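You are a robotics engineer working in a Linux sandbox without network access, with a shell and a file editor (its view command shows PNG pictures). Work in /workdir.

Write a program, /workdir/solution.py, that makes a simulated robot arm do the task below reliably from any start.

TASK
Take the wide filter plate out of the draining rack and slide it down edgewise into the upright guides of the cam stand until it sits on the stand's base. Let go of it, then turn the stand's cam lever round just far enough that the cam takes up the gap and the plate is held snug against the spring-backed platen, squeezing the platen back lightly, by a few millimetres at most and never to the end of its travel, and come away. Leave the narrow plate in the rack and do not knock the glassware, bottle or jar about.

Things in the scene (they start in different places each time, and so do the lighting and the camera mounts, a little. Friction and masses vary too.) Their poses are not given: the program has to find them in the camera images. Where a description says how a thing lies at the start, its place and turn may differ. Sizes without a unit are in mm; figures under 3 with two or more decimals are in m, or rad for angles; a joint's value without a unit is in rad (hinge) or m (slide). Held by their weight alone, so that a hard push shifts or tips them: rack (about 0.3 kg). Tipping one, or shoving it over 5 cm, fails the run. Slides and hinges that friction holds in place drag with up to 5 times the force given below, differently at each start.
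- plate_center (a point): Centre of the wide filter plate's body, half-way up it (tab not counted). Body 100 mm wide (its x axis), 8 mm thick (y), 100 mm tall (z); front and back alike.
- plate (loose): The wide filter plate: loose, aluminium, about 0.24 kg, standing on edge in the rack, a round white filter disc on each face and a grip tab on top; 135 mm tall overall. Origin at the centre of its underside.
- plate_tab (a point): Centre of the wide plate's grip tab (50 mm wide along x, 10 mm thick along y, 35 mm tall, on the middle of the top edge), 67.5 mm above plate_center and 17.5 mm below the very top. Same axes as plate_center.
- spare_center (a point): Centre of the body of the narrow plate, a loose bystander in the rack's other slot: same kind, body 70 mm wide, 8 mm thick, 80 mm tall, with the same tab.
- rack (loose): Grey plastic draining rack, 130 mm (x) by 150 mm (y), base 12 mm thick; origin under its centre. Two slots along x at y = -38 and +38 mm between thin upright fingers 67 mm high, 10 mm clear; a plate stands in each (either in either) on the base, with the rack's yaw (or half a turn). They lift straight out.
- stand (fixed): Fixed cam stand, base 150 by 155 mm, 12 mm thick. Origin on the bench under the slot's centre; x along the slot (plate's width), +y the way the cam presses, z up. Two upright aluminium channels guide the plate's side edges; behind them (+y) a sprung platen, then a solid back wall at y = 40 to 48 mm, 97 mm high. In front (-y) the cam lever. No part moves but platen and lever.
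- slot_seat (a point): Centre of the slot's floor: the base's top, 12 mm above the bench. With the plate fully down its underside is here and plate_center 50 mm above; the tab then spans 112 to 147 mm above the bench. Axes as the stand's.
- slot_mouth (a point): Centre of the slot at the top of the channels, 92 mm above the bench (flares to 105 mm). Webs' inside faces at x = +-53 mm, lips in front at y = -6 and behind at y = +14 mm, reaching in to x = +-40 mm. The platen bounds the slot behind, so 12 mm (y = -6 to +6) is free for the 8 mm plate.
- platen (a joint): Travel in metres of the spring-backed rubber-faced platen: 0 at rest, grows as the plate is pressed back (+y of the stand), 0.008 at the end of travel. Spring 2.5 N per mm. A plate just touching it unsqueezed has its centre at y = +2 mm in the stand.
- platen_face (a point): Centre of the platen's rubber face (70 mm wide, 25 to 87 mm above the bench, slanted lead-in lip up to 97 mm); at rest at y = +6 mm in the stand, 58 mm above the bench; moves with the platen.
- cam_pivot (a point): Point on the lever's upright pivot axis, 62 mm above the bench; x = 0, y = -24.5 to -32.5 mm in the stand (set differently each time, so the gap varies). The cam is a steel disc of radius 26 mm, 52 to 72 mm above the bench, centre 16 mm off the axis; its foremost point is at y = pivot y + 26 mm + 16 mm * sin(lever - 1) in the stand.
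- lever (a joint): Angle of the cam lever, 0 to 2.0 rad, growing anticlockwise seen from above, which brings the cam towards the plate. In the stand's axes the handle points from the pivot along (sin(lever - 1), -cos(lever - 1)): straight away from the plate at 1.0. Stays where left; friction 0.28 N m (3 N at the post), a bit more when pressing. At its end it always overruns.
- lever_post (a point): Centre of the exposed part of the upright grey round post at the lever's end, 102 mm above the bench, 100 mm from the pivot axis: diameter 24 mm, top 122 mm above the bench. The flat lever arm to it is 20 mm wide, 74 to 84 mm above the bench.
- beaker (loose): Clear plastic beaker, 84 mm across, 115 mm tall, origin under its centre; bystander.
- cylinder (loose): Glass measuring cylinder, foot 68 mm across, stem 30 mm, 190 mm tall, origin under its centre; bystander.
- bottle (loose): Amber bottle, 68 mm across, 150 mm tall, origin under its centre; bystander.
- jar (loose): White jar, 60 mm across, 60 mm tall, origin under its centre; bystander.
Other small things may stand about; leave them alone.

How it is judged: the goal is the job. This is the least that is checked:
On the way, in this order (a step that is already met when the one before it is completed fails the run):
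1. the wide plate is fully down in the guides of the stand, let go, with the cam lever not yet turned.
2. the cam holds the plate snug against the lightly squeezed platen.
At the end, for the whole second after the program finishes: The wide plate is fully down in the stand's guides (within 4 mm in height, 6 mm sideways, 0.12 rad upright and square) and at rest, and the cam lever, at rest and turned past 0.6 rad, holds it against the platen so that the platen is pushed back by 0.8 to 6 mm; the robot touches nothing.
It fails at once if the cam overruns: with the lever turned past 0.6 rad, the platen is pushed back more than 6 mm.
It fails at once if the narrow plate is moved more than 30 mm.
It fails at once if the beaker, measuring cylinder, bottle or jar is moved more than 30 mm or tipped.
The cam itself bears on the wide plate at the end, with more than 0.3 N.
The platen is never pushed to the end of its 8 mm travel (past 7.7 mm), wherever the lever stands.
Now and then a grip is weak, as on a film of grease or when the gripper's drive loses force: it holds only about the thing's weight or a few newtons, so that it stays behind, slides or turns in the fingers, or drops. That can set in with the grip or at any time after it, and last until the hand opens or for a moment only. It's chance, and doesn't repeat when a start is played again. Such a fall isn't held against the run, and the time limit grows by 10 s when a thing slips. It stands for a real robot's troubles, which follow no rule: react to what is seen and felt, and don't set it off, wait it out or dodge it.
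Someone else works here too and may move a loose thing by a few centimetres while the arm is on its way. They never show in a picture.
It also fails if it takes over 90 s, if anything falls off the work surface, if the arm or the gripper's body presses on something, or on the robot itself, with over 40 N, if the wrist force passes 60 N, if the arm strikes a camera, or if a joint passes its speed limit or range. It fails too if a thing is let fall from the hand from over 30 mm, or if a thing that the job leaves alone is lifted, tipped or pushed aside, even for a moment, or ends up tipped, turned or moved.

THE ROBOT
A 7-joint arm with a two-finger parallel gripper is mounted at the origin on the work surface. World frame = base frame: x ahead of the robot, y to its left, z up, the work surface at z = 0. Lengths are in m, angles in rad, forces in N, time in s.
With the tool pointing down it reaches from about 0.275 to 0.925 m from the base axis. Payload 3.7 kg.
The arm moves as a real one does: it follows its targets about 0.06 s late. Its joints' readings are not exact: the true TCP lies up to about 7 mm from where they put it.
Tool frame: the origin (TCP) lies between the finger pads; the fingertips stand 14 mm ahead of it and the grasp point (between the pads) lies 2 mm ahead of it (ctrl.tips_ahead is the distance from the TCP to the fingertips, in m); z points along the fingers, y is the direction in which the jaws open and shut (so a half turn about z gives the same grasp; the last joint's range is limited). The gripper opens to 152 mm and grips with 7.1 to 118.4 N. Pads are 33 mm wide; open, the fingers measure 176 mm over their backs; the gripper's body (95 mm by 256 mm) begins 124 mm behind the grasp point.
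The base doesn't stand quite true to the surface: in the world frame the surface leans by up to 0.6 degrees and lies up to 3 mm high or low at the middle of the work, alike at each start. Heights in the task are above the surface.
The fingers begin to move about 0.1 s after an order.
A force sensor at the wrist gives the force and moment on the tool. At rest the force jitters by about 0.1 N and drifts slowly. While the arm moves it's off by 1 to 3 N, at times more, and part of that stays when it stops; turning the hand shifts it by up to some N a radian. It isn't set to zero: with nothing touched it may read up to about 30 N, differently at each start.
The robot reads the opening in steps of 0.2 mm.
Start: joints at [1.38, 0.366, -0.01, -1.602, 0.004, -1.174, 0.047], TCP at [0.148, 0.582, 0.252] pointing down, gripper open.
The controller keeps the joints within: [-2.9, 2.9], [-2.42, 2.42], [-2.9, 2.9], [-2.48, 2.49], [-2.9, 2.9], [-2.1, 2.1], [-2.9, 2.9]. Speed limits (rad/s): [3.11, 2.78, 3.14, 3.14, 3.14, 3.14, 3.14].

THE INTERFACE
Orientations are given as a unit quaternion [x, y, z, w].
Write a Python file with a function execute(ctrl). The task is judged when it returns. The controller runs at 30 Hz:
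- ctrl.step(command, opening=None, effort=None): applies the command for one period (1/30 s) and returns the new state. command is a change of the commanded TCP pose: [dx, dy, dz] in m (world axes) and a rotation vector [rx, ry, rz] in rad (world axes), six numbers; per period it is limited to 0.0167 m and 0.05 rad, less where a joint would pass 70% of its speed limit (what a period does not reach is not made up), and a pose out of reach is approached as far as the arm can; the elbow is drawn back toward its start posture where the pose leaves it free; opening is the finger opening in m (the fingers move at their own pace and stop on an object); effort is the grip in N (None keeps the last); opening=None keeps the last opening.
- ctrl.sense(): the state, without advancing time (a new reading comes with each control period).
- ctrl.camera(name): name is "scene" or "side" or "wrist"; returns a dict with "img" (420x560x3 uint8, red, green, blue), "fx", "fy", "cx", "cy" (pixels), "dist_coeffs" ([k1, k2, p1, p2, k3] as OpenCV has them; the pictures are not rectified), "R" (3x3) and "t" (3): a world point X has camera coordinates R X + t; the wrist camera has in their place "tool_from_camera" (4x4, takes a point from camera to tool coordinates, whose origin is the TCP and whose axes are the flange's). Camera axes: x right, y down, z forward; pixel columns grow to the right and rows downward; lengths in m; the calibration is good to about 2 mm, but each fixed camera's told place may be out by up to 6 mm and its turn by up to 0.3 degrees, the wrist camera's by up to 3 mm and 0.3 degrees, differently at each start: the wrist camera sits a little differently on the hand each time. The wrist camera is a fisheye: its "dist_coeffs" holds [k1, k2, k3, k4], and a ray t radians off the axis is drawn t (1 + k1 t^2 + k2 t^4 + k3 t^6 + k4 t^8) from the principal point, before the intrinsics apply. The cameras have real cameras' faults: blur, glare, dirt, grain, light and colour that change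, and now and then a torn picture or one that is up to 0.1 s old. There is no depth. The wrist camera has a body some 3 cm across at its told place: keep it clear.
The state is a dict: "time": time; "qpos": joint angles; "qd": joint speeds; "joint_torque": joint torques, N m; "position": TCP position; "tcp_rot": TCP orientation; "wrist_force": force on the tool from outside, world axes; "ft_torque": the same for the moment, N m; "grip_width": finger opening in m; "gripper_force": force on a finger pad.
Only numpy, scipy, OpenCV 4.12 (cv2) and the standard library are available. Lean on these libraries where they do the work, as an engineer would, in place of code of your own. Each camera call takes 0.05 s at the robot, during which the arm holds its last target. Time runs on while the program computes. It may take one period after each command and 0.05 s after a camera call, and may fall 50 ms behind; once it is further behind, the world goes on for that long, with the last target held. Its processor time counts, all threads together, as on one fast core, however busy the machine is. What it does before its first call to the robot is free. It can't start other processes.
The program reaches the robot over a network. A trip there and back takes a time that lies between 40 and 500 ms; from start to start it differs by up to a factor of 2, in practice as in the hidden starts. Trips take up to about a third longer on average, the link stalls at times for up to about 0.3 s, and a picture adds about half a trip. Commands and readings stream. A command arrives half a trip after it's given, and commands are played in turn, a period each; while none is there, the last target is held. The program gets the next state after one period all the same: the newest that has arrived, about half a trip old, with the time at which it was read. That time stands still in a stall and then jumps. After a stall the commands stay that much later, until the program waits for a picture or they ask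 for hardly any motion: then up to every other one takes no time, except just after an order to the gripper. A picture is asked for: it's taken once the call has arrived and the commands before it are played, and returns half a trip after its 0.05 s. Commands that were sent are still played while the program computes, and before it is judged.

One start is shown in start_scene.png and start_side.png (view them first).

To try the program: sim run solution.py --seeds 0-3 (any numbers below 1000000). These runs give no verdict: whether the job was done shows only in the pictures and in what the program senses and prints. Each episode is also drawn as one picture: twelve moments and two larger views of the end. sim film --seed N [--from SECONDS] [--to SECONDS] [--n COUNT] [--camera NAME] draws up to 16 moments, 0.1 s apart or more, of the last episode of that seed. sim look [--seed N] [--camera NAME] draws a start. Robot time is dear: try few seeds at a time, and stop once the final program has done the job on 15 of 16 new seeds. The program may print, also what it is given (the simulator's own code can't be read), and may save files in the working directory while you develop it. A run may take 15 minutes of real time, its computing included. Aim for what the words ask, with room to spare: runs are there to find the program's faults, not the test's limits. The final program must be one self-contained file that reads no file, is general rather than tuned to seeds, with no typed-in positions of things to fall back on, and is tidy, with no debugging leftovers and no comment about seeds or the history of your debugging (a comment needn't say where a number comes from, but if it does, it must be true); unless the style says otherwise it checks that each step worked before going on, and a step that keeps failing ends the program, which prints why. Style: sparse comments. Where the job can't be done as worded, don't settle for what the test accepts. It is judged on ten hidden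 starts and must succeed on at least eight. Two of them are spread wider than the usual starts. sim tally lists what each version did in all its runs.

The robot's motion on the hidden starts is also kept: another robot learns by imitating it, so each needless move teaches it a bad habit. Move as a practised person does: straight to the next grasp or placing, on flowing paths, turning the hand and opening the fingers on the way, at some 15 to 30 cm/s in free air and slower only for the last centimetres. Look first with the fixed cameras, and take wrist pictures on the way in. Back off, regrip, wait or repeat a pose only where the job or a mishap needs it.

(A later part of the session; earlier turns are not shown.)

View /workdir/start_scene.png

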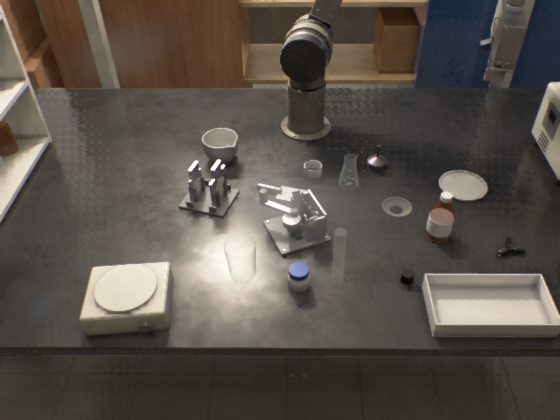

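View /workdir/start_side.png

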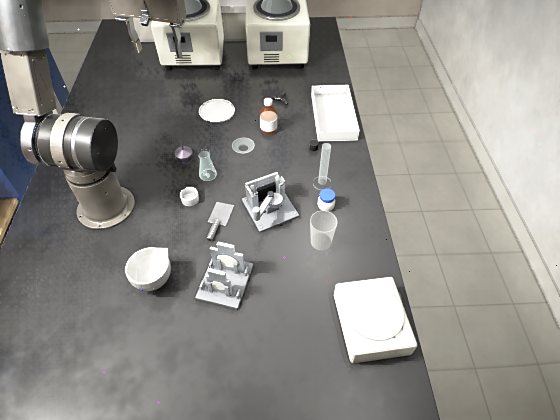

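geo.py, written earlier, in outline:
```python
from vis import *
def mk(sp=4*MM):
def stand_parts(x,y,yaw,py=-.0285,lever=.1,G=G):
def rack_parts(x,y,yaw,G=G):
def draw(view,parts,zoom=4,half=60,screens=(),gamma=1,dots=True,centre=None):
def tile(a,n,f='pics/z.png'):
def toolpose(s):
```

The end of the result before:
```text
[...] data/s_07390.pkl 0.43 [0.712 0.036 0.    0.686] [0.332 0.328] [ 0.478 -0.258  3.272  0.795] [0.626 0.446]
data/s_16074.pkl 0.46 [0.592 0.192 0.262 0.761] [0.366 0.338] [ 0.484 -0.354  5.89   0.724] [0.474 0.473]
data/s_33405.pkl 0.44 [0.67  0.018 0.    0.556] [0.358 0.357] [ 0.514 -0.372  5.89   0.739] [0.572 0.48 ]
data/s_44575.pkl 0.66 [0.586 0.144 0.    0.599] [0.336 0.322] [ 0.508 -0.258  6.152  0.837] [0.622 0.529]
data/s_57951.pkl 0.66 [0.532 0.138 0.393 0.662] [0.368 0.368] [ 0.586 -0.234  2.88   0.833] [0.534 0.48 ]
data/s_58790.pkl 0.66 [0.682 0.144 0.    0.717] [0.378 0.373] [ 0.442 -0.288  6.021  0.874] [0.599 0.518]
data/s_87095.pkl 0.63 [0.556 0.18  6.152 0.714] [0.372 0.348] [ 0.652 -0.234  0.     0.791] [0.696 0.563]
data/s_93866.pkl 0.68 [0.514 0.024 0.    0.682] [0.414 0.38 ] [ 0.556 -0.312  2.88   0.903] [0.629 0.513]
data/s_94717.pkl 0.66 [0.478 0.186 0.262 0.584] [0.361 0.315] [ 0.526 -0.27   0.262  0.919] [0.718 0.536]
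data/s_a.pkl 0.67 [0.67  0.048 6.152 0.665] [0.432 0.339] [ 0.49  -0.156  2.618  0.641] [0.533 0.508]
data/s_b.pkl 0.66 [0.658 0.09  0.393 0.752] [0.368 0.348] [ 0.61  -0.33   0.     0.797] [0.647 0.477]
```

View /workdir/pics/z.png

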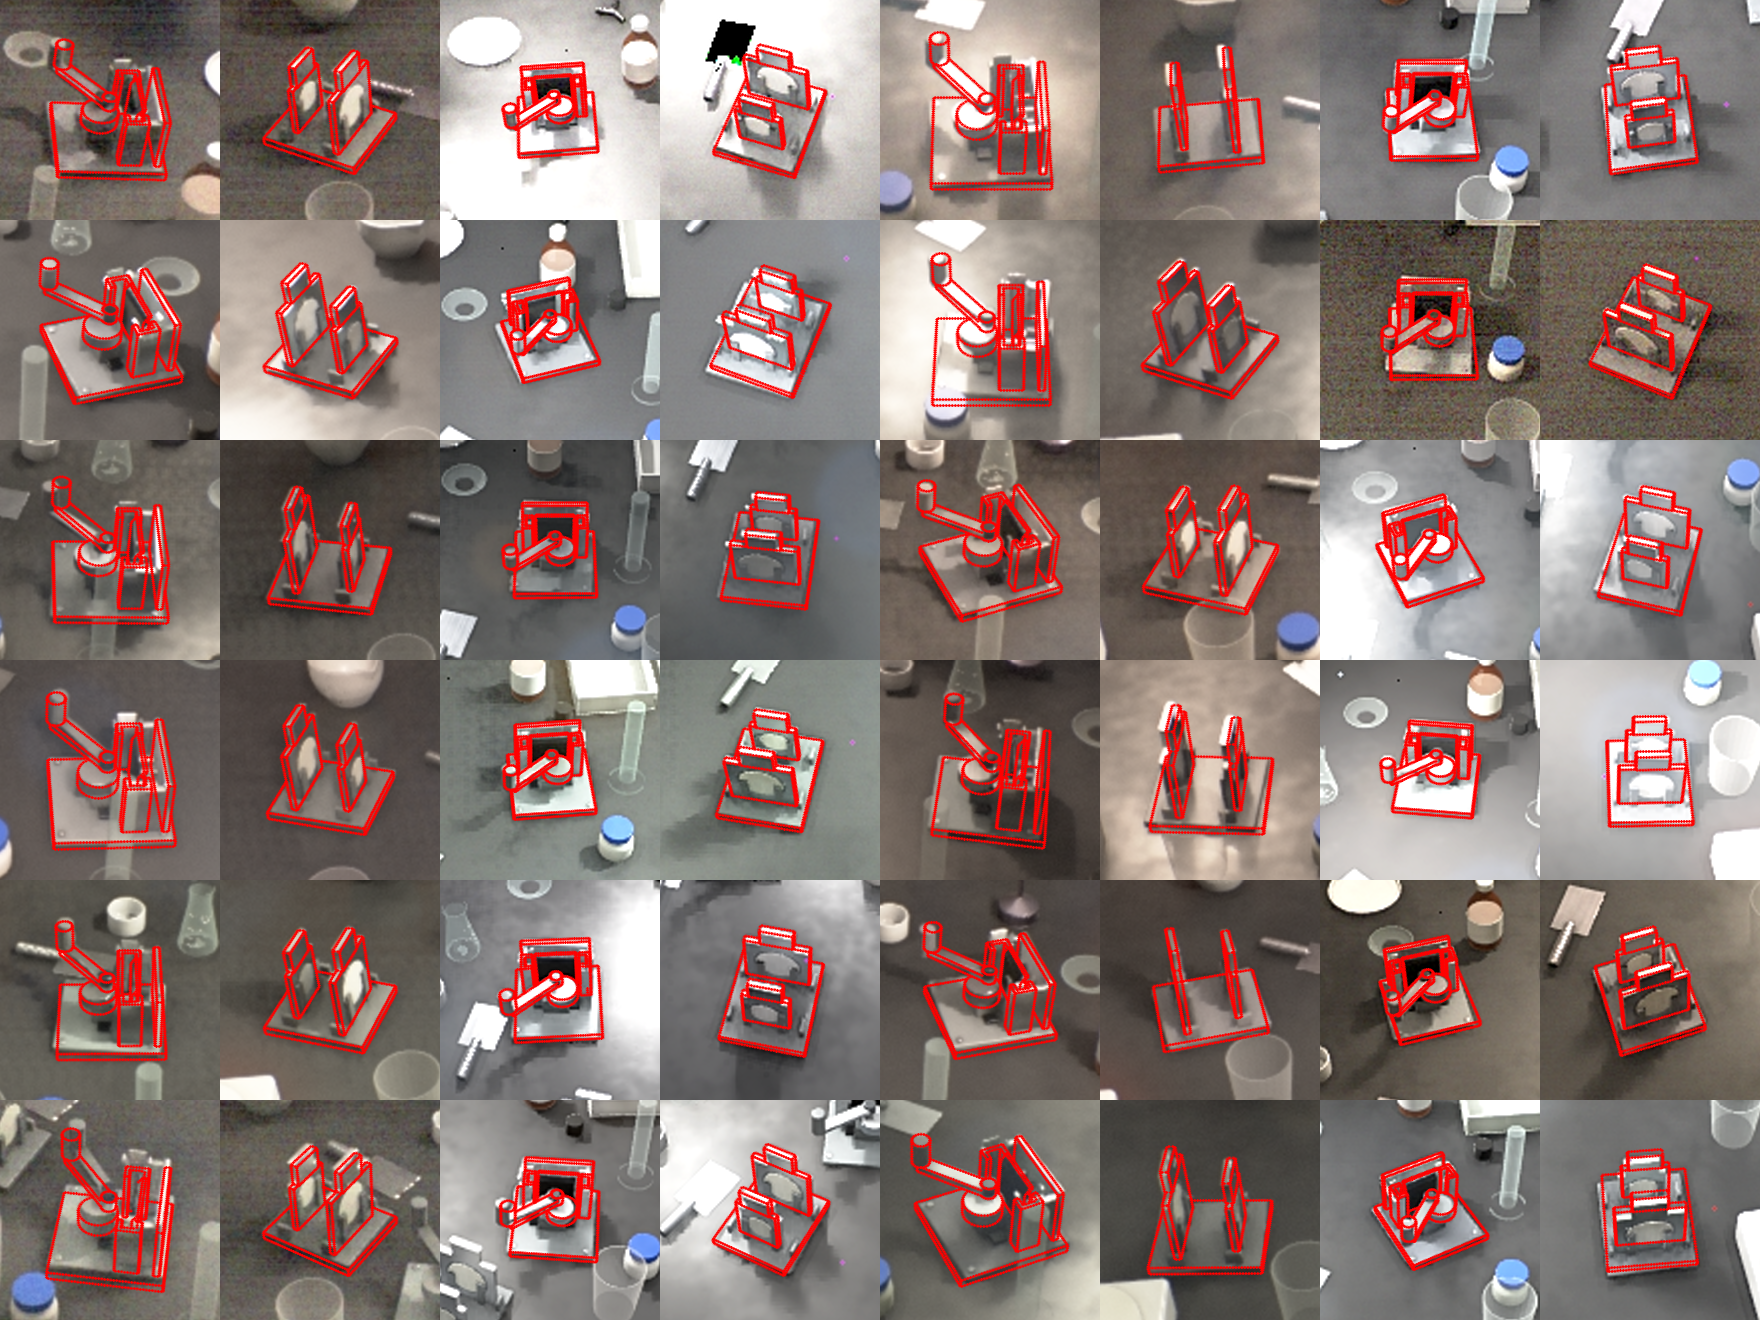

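```bash
cd /workdir; python3 -c "
from geo import *
import pickle,glob
a=[]
for f in sorted(glob.glob('data/s_*')):
    im=pickle.load(open(f,'rb'))['wrist']['img'][:300,:,::-1].copy();cv2.putText(im,f,(5,20),0,.6,(0,255,255));a.append(im)
tile(a,3)"
```

View /workdir/pics/z.png

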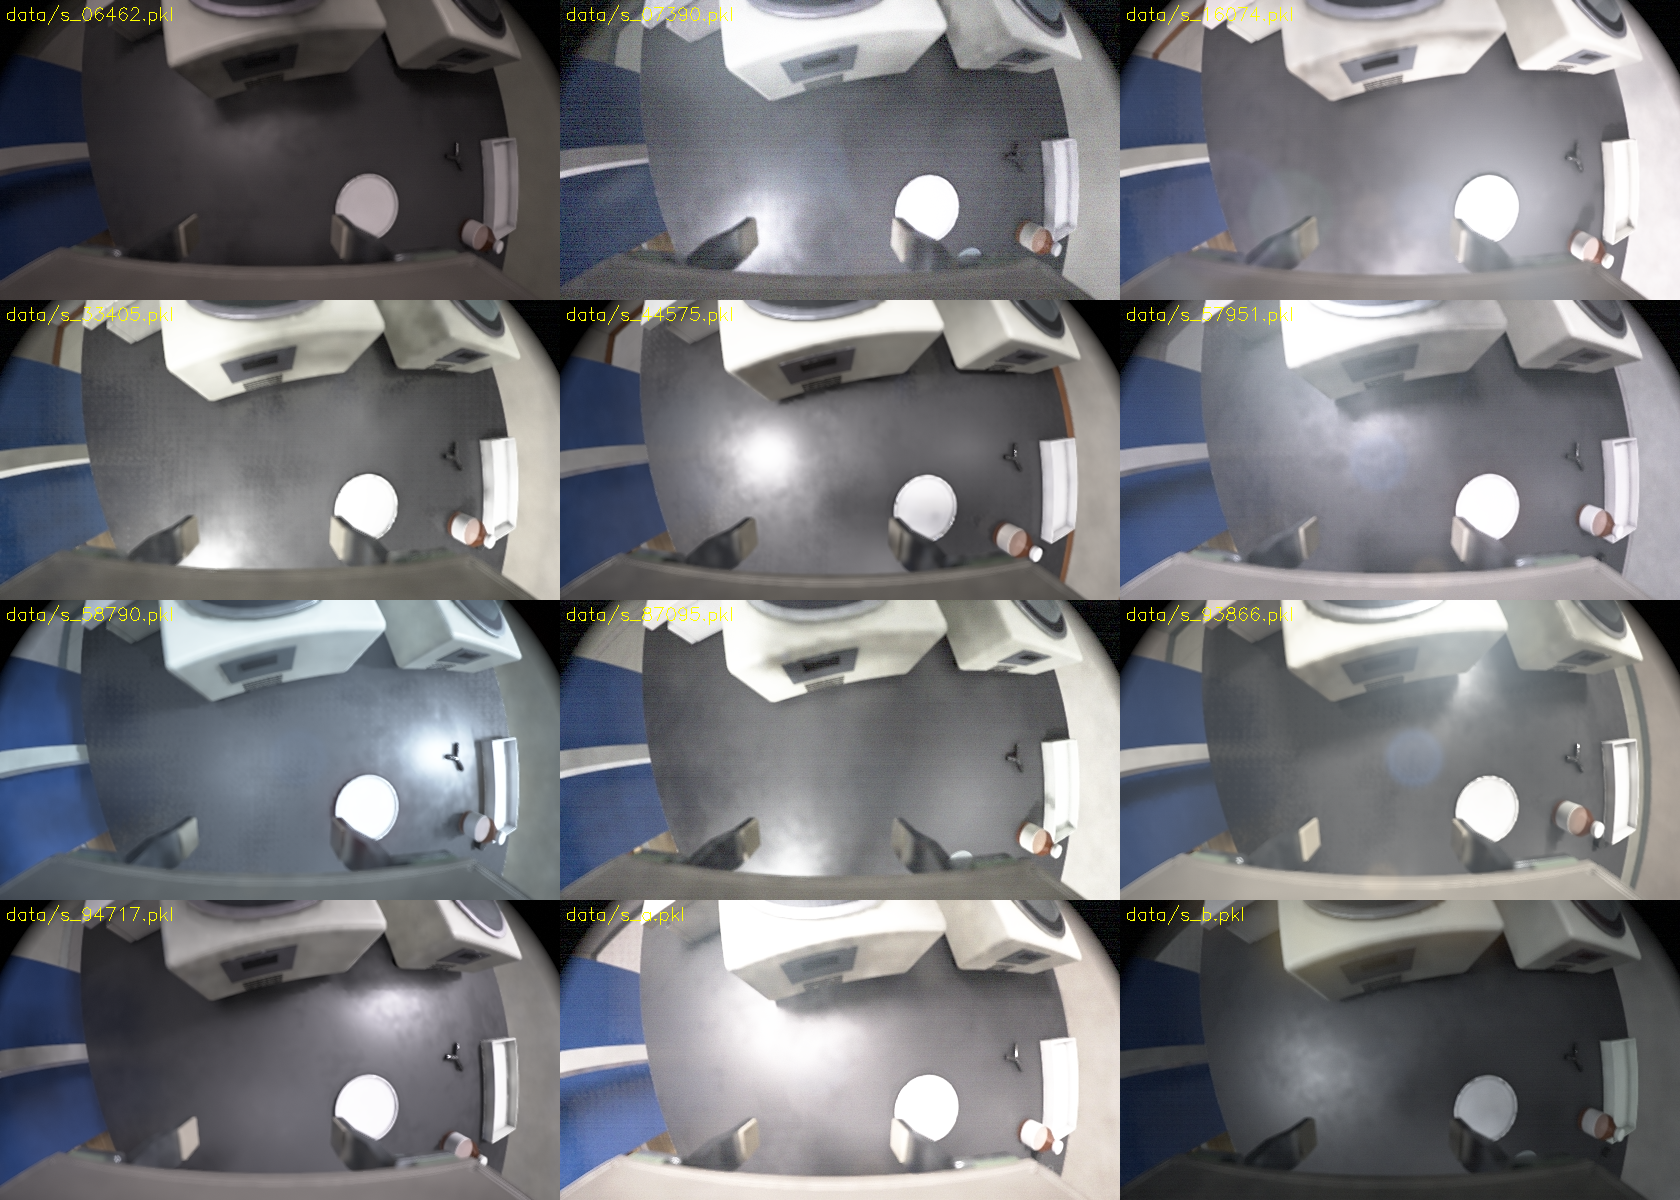

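```bash
cd /workdir; cat > survey.py <<'E'
import pickle, numpy as np
from scipy.spatial.transform import Rotation as Rot
def down(y,tilt=0): return Rot.from_euler('z',y)*Rot.from_euler('y',tilt)*Rot.from_euler('x',np.pi)
def execute(ctrl):
    s=ctrl.sense(); P=s['position'].copy(); R=Rot.from_quat(s['tcp_rot']); out=[]; log=[]
    out.append(({n:ctrl.camera(n) for n in('scene','side','wrist')},ctrl.sense()))
    def go(F,p,y,op=None,hold=10):
        nonlocal P,R
        p=np.r_[F[:2],0]+Rot.from_euler('z',F[2]).apply(p);r=down(F[2]+y);dr=(r*R.inv()).as_rotvec()
        n=int(max(np.linalg.norm(p-P)/.18,np.linalg.norm(dr)/.7,.7)*30)
        u=np.linspace(0,1,n+1);u=u**3*(10-15*u+6*u*u)
        for d,w in zip(np.diff(u),u[1:]): log.append((P+(p-P)*w,ctrl.step(np.r_[(p-P)*d,dr*d],op)))
        P,R=p,r
        for _ in range(hold): log.append((P,ctrl.step(np.zeros(6))))
        c={'wrist':ctrl.camera('wrist')}
        s=ctrl.step(np.zeros(6)); out.append((c,s))
        print(s['time'],np.round(s['position']-P,4),np.round((Rot.from_quat(s['tcp_rot'])*R.inv()).as_rotvec(),4),np.round(s['qpos'],2),np.round(s['wrist_force'],1))
    S=np.array([.478,.186,.26]);K=np.array([.526,-.27,.26])
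    go(S,[0,0,.25],0,.01,40)
    go(S,[-.08,0.01,.145],0,.024,40)
    go(S,[-.08,-.09,.145],.7,.05)
    go(S,[0,-.1,.145],1.57,.024)
    go(S,[0.02,-.2,.10],1.57,.04)
    go(S,[-.18,-.12,.14],.5)
    go(S,[-.2,0.,.14],0)
    go(S,[-.1,.1,.16],-.8)
    go(S,[0,.18,.16],-1.4)
    go(S,[-.05,-.05,.25],0)
    go(K,[0,-.038,.2],0,hold=40)
    go(K,[-.15,0,.17],0)
    go(K,[-.0,.17,.17],-1.4)
    go(K,[-.1,.13,.17],-.8)
    pickle.dump((out,log),open('data/survey3.pkl','wb'))
E
sim run survey.py --seeds 3; cat > t2.py <<'E'
from geo import *
import pickle
np.set_printoptions(precision=1,suppress=True,linewidth=150)
out,log=pickle.load(open('data/survey3.pkl','rb'))
V=[View(c['wrist'],toolpose(s)) for c,s in out[1:]]
tile([draw(v,stand_parts(.478,.186,.26),4,75,dots=False) for v in V[1:10]],3)
tile([draw(v,rack_parts(.526,-.27,.26),5,70,dots=False) for v in V[10:]],2,'pics/z2.png')
for p,s in log[60:200:3]:print(round(s['time'],2),p*1e3,(s['position']-p)*1e3,s['qpos'][2]*1e3)
E
python3 t2.py
```

View /workdir/pics/z.png

View /workdir/pics/z2.png

```text
seed 3: ran (34.76 s)
  peaks (forces smoothed over 0.04 s; joint_speed as a share of its limit): {'wrist_N': 3.47, 'joint_speed': 0.7}
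  printed:
    5.4667 [-0.      0.0005  0.0008] [ 0.0003 -0.0008  0.0002] [ 0.61  0.26 -0.22 -1.77  0.06 -1.12  0.11] [ 2.2 -0.7  0. ]
    7.95 [-0.0001  0.0003 -0.0007] [-0.001   0.0008 -0.0005] [ 0.64  0.25 -0.18 -2.08  0.06 -0.82  0.16] [ 2.1 -0.8  0.1]
    9.7083 [-0.0003 -0.0006  0.0005] [ 0.0007  0.0001 -0.0011] [ 0.35  0.23 -0.11 -2.1   0.03 -0.81 -0.74] [ 2.1 -0.9  0.1]
    11.675 [ 0.0011 -0.003   0.0008] [-0.0013 -0.0007 -0.0021] [ 0.21  0.32  0.03 -1.95 -0.01 -0.87 -1.59] [ 1.5 -0.1  0. ]
    13.1583 [-0.0004 -0.0003 -0.0005] [ 0.0012  0.003  -0.0013] [ 0.06  0.44 -0.01 -1.9   0.01 -0.8  -1.79] [ 1.4  0.3 -0.1]
    15.5583 [0.0005 0.0014 0.0011] [ 0.0016 -0.0026  0.0023] [ 0.44  0.11 -0.29 -2.27  0.05 -0.76 -0.64] [ 2.6 -0.6 -0. ]
    17.0 [ 0.0011 -0.0026  0.0006] [-0.0005 -0.      0.0159] [ 0.71  0.05 -0.18 -2.33  0.01 -0.76  0.24] [ 2.2 -0.8  0.2]
    18.8333 [ 0.0015 -0.0033  0.001 ] [-0.0016 -0.0026  0.0155] [ 0.84  0.23 -0.17 -2.06  0.05 -0.86  1.16] [ 2.3 -1.9  0.1]
    20.4 [0.0015 0.0014 0.0015] [ 0.0014 -0.0012  0.018 ] [ 0.88  0.42 -0.18 -1.77  0.09 -0.95  1.79] [ 1.1 -1.6 -0.1]
    23.1417 [ 0.0014 -0.0053  0.0009] [-0.0006 -0.0017  0.011 ] [ 0.4   0.14 -0.08 -1.91  0.01 -1.09  0.05] [ 2.4 -0.9  0.3]
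    27.3917 [ 0.0016 -0.0026  0.0008] [ 0.0006 -0.0012  0.0147] [-0.41  0.45 -0.09 -1.6   0.04 -1.09 -0.79] [ 2.2 -0.7 -0. ]
    28.95 [ 0.001  -0.004   0.0014] [-0.0015 -0.0017  0.0138] [-0.51  0.3  -0.14 -1.93  0.05 -0.92 -0.95] [ 2.5 -0.9  0.1]
    31.7167 [ 0.0021 -0.001  -0.0001] [-0.0005  0.0004  0.0171] [ 0.03  0.32 -0.23 -1.91  0.09 -0.92  0.88] [ 1.6 -1.8  0.2]
    33.2667 [ 0.0021 -0.0025  0.0008] [-0.001  -0.0007  0.0155] [-0.2   0.21 -0.16 -2.06  0.04 -0.88  0.14] [ 2.1 -1.2  0.1]
seed 3 drawn, picture: /workdir/pics/film_14_3.png
1 run
2.92 [431.6 241.5 250.2] [-49.7  56.2   3.1] -305.0952880763461
3.02 [444.8 225.7 250.2] [-47.9  49.3   2.8] -320.6340635888342
3.13 [455.7 212.6 250.1] [-39.2  38.3   2.3] -335.5834041695122
3.23 [464.3 202.4 250.1] [-33.4  32.3   2.2] -343.5198219500381
3.33 [470.6 194.9 250. ] [-25.9  24.6   2.1] -348.712836588658
3.43 [474.7 190.  250. ] [-18.2  16.    2.1] -350.55862221024915
3.52 [477.  187.2 250. ] [-13.6  10.2   2.3] -350.53315058438733
3.61 [477.9 186.2 250. ] [-7.5  3.6  2.4] -350.4471912029827
3.72 [478. 186. 250.] [-2.7 -0.4  1.6] -344.26175726437685
3.82 [478. 186. 250.] [-0.9 -0.1  0.8] -334.02144765136006
3.91 [478. 186. 250.] [-0.7  1.2  0.3] -324.5137895322074
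4.0 [478. 186. 250.] [-0.3  2.1 -0.2] -315.4543689752946
4.12 [478. 186. 250.] [ 0.7  2.  -0.7] -304.19997573873445
4.22 [478. 186. 250.] [ 1.5  2.  -1.1] -295.8735501709529
4.33 [478. 186. 250.] [ 2.4  2.  -0.2] -287.23129003875476
4.4 [478. 186. 250.] [2.9 2.1 0.9] -282.1255965286177
4.53 [478. 186. 250.] [1.5 1.2 1.3] -272.3563788763071
4.62 [478. 186. 250.] [0.7 0.8 1.2] -265.8294273499617
4.72 [478. 186. 250.] [0.2 0.5 1. ] -259.4958579072799
4.83 [478. 186. 250.] [-0.1  0.4  0.9] -251.76140029687903
4.93 [478. 186. 250.] [-0.3  0.2  0.8] -245.3890752072831
5.02 [478. 186. 250.] [-0.5  0.2  0.8] -240.24212473548656
5.55 [477.5 185.9 249.3] [0.5 0.5 1.5] -220.87359647309637
5.63 [471.5 185.1 241.5] [6.6 1.4 9.3] -220.844418593941
5.74 [457.5 183.2 223. ] [20.7  3.3 27.7] -220.18709117602032
5.84 [438.1 180.5 197.5] [39.1  5.5 50.8] -215.86468701027786
5.93 [418.6 177.9 172. ] [52.7  6.4 67.2] -212.7118498047011
6.06 [404.6 176.  153.5] [47.6  2.4 59.4] -212.04476297261516
6.13 [398.6 175.2 145.7] [38.1  0.1 47.4] -212.03460820331136
6.22 [398.1 175.1 145. ] [20.6 -3.3 25.6] -211.01085843202276
6.36 [398.1 175.1 145. ] [ 4.4 -5.9  6.3] -207.6451114463243
6.46 [398.1 175.1 145. ] [ 2.3 -4.5  3.3] -205.44243705057153
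6.56 [398.1 175.1 145. ] [ 2.3 -2.5  3.1] -202.74562115365237
6.63 [398.1 175.1 145. ] [ 2.  -1.5  3. ] -200.81849932687788
6.75 [398.1 175.1 145. ] [ 1.6 -0.2  2.7] -198.13608423350777
6.86 [398.1 175.1 145. ] [1.1 0.9 1.9] -195.61699748321752
6.93 [398.1 175.1 145. ] [0.8 1.6 1.5] -193.8732365131962
7.05 [398.1 175.1 145. ] [0.1 2.6 1.1] -191.28065856023773
7.16 [398.1 175.1 145. ] [-1.2  3.2  0.5] -189.02271613195518
7.24 [398.1 175.1 145. ] [-1.5  3.3  0.3] -187.22922615440987
7.32 [398.1 175.1 145. ] [-1.4  3.   0.1] -185.80021286316244
7.45 [398.1 175.1 145. ] [-1.2  2.2 -0.1] -183.34359333156925
7.53 [398.1 175.1 145. ] [-1.1  1.8 -0.3] -181.87261381611893
8.03 [398.3 174.3 145. ] [-0.3  1.1 -0.6] -176.368410910919
8.18 [399.6 169.5 145. ] [-1.5  5.8 -0.6] -176.34199107646174
8.28 [402.3 159.3 145. ] [-3.7 15.8  0. ] -175.08597650526494
8.38 [406.3 144.4 145. ] [-7.3 28.3  0.4] -171.08803496347065
```

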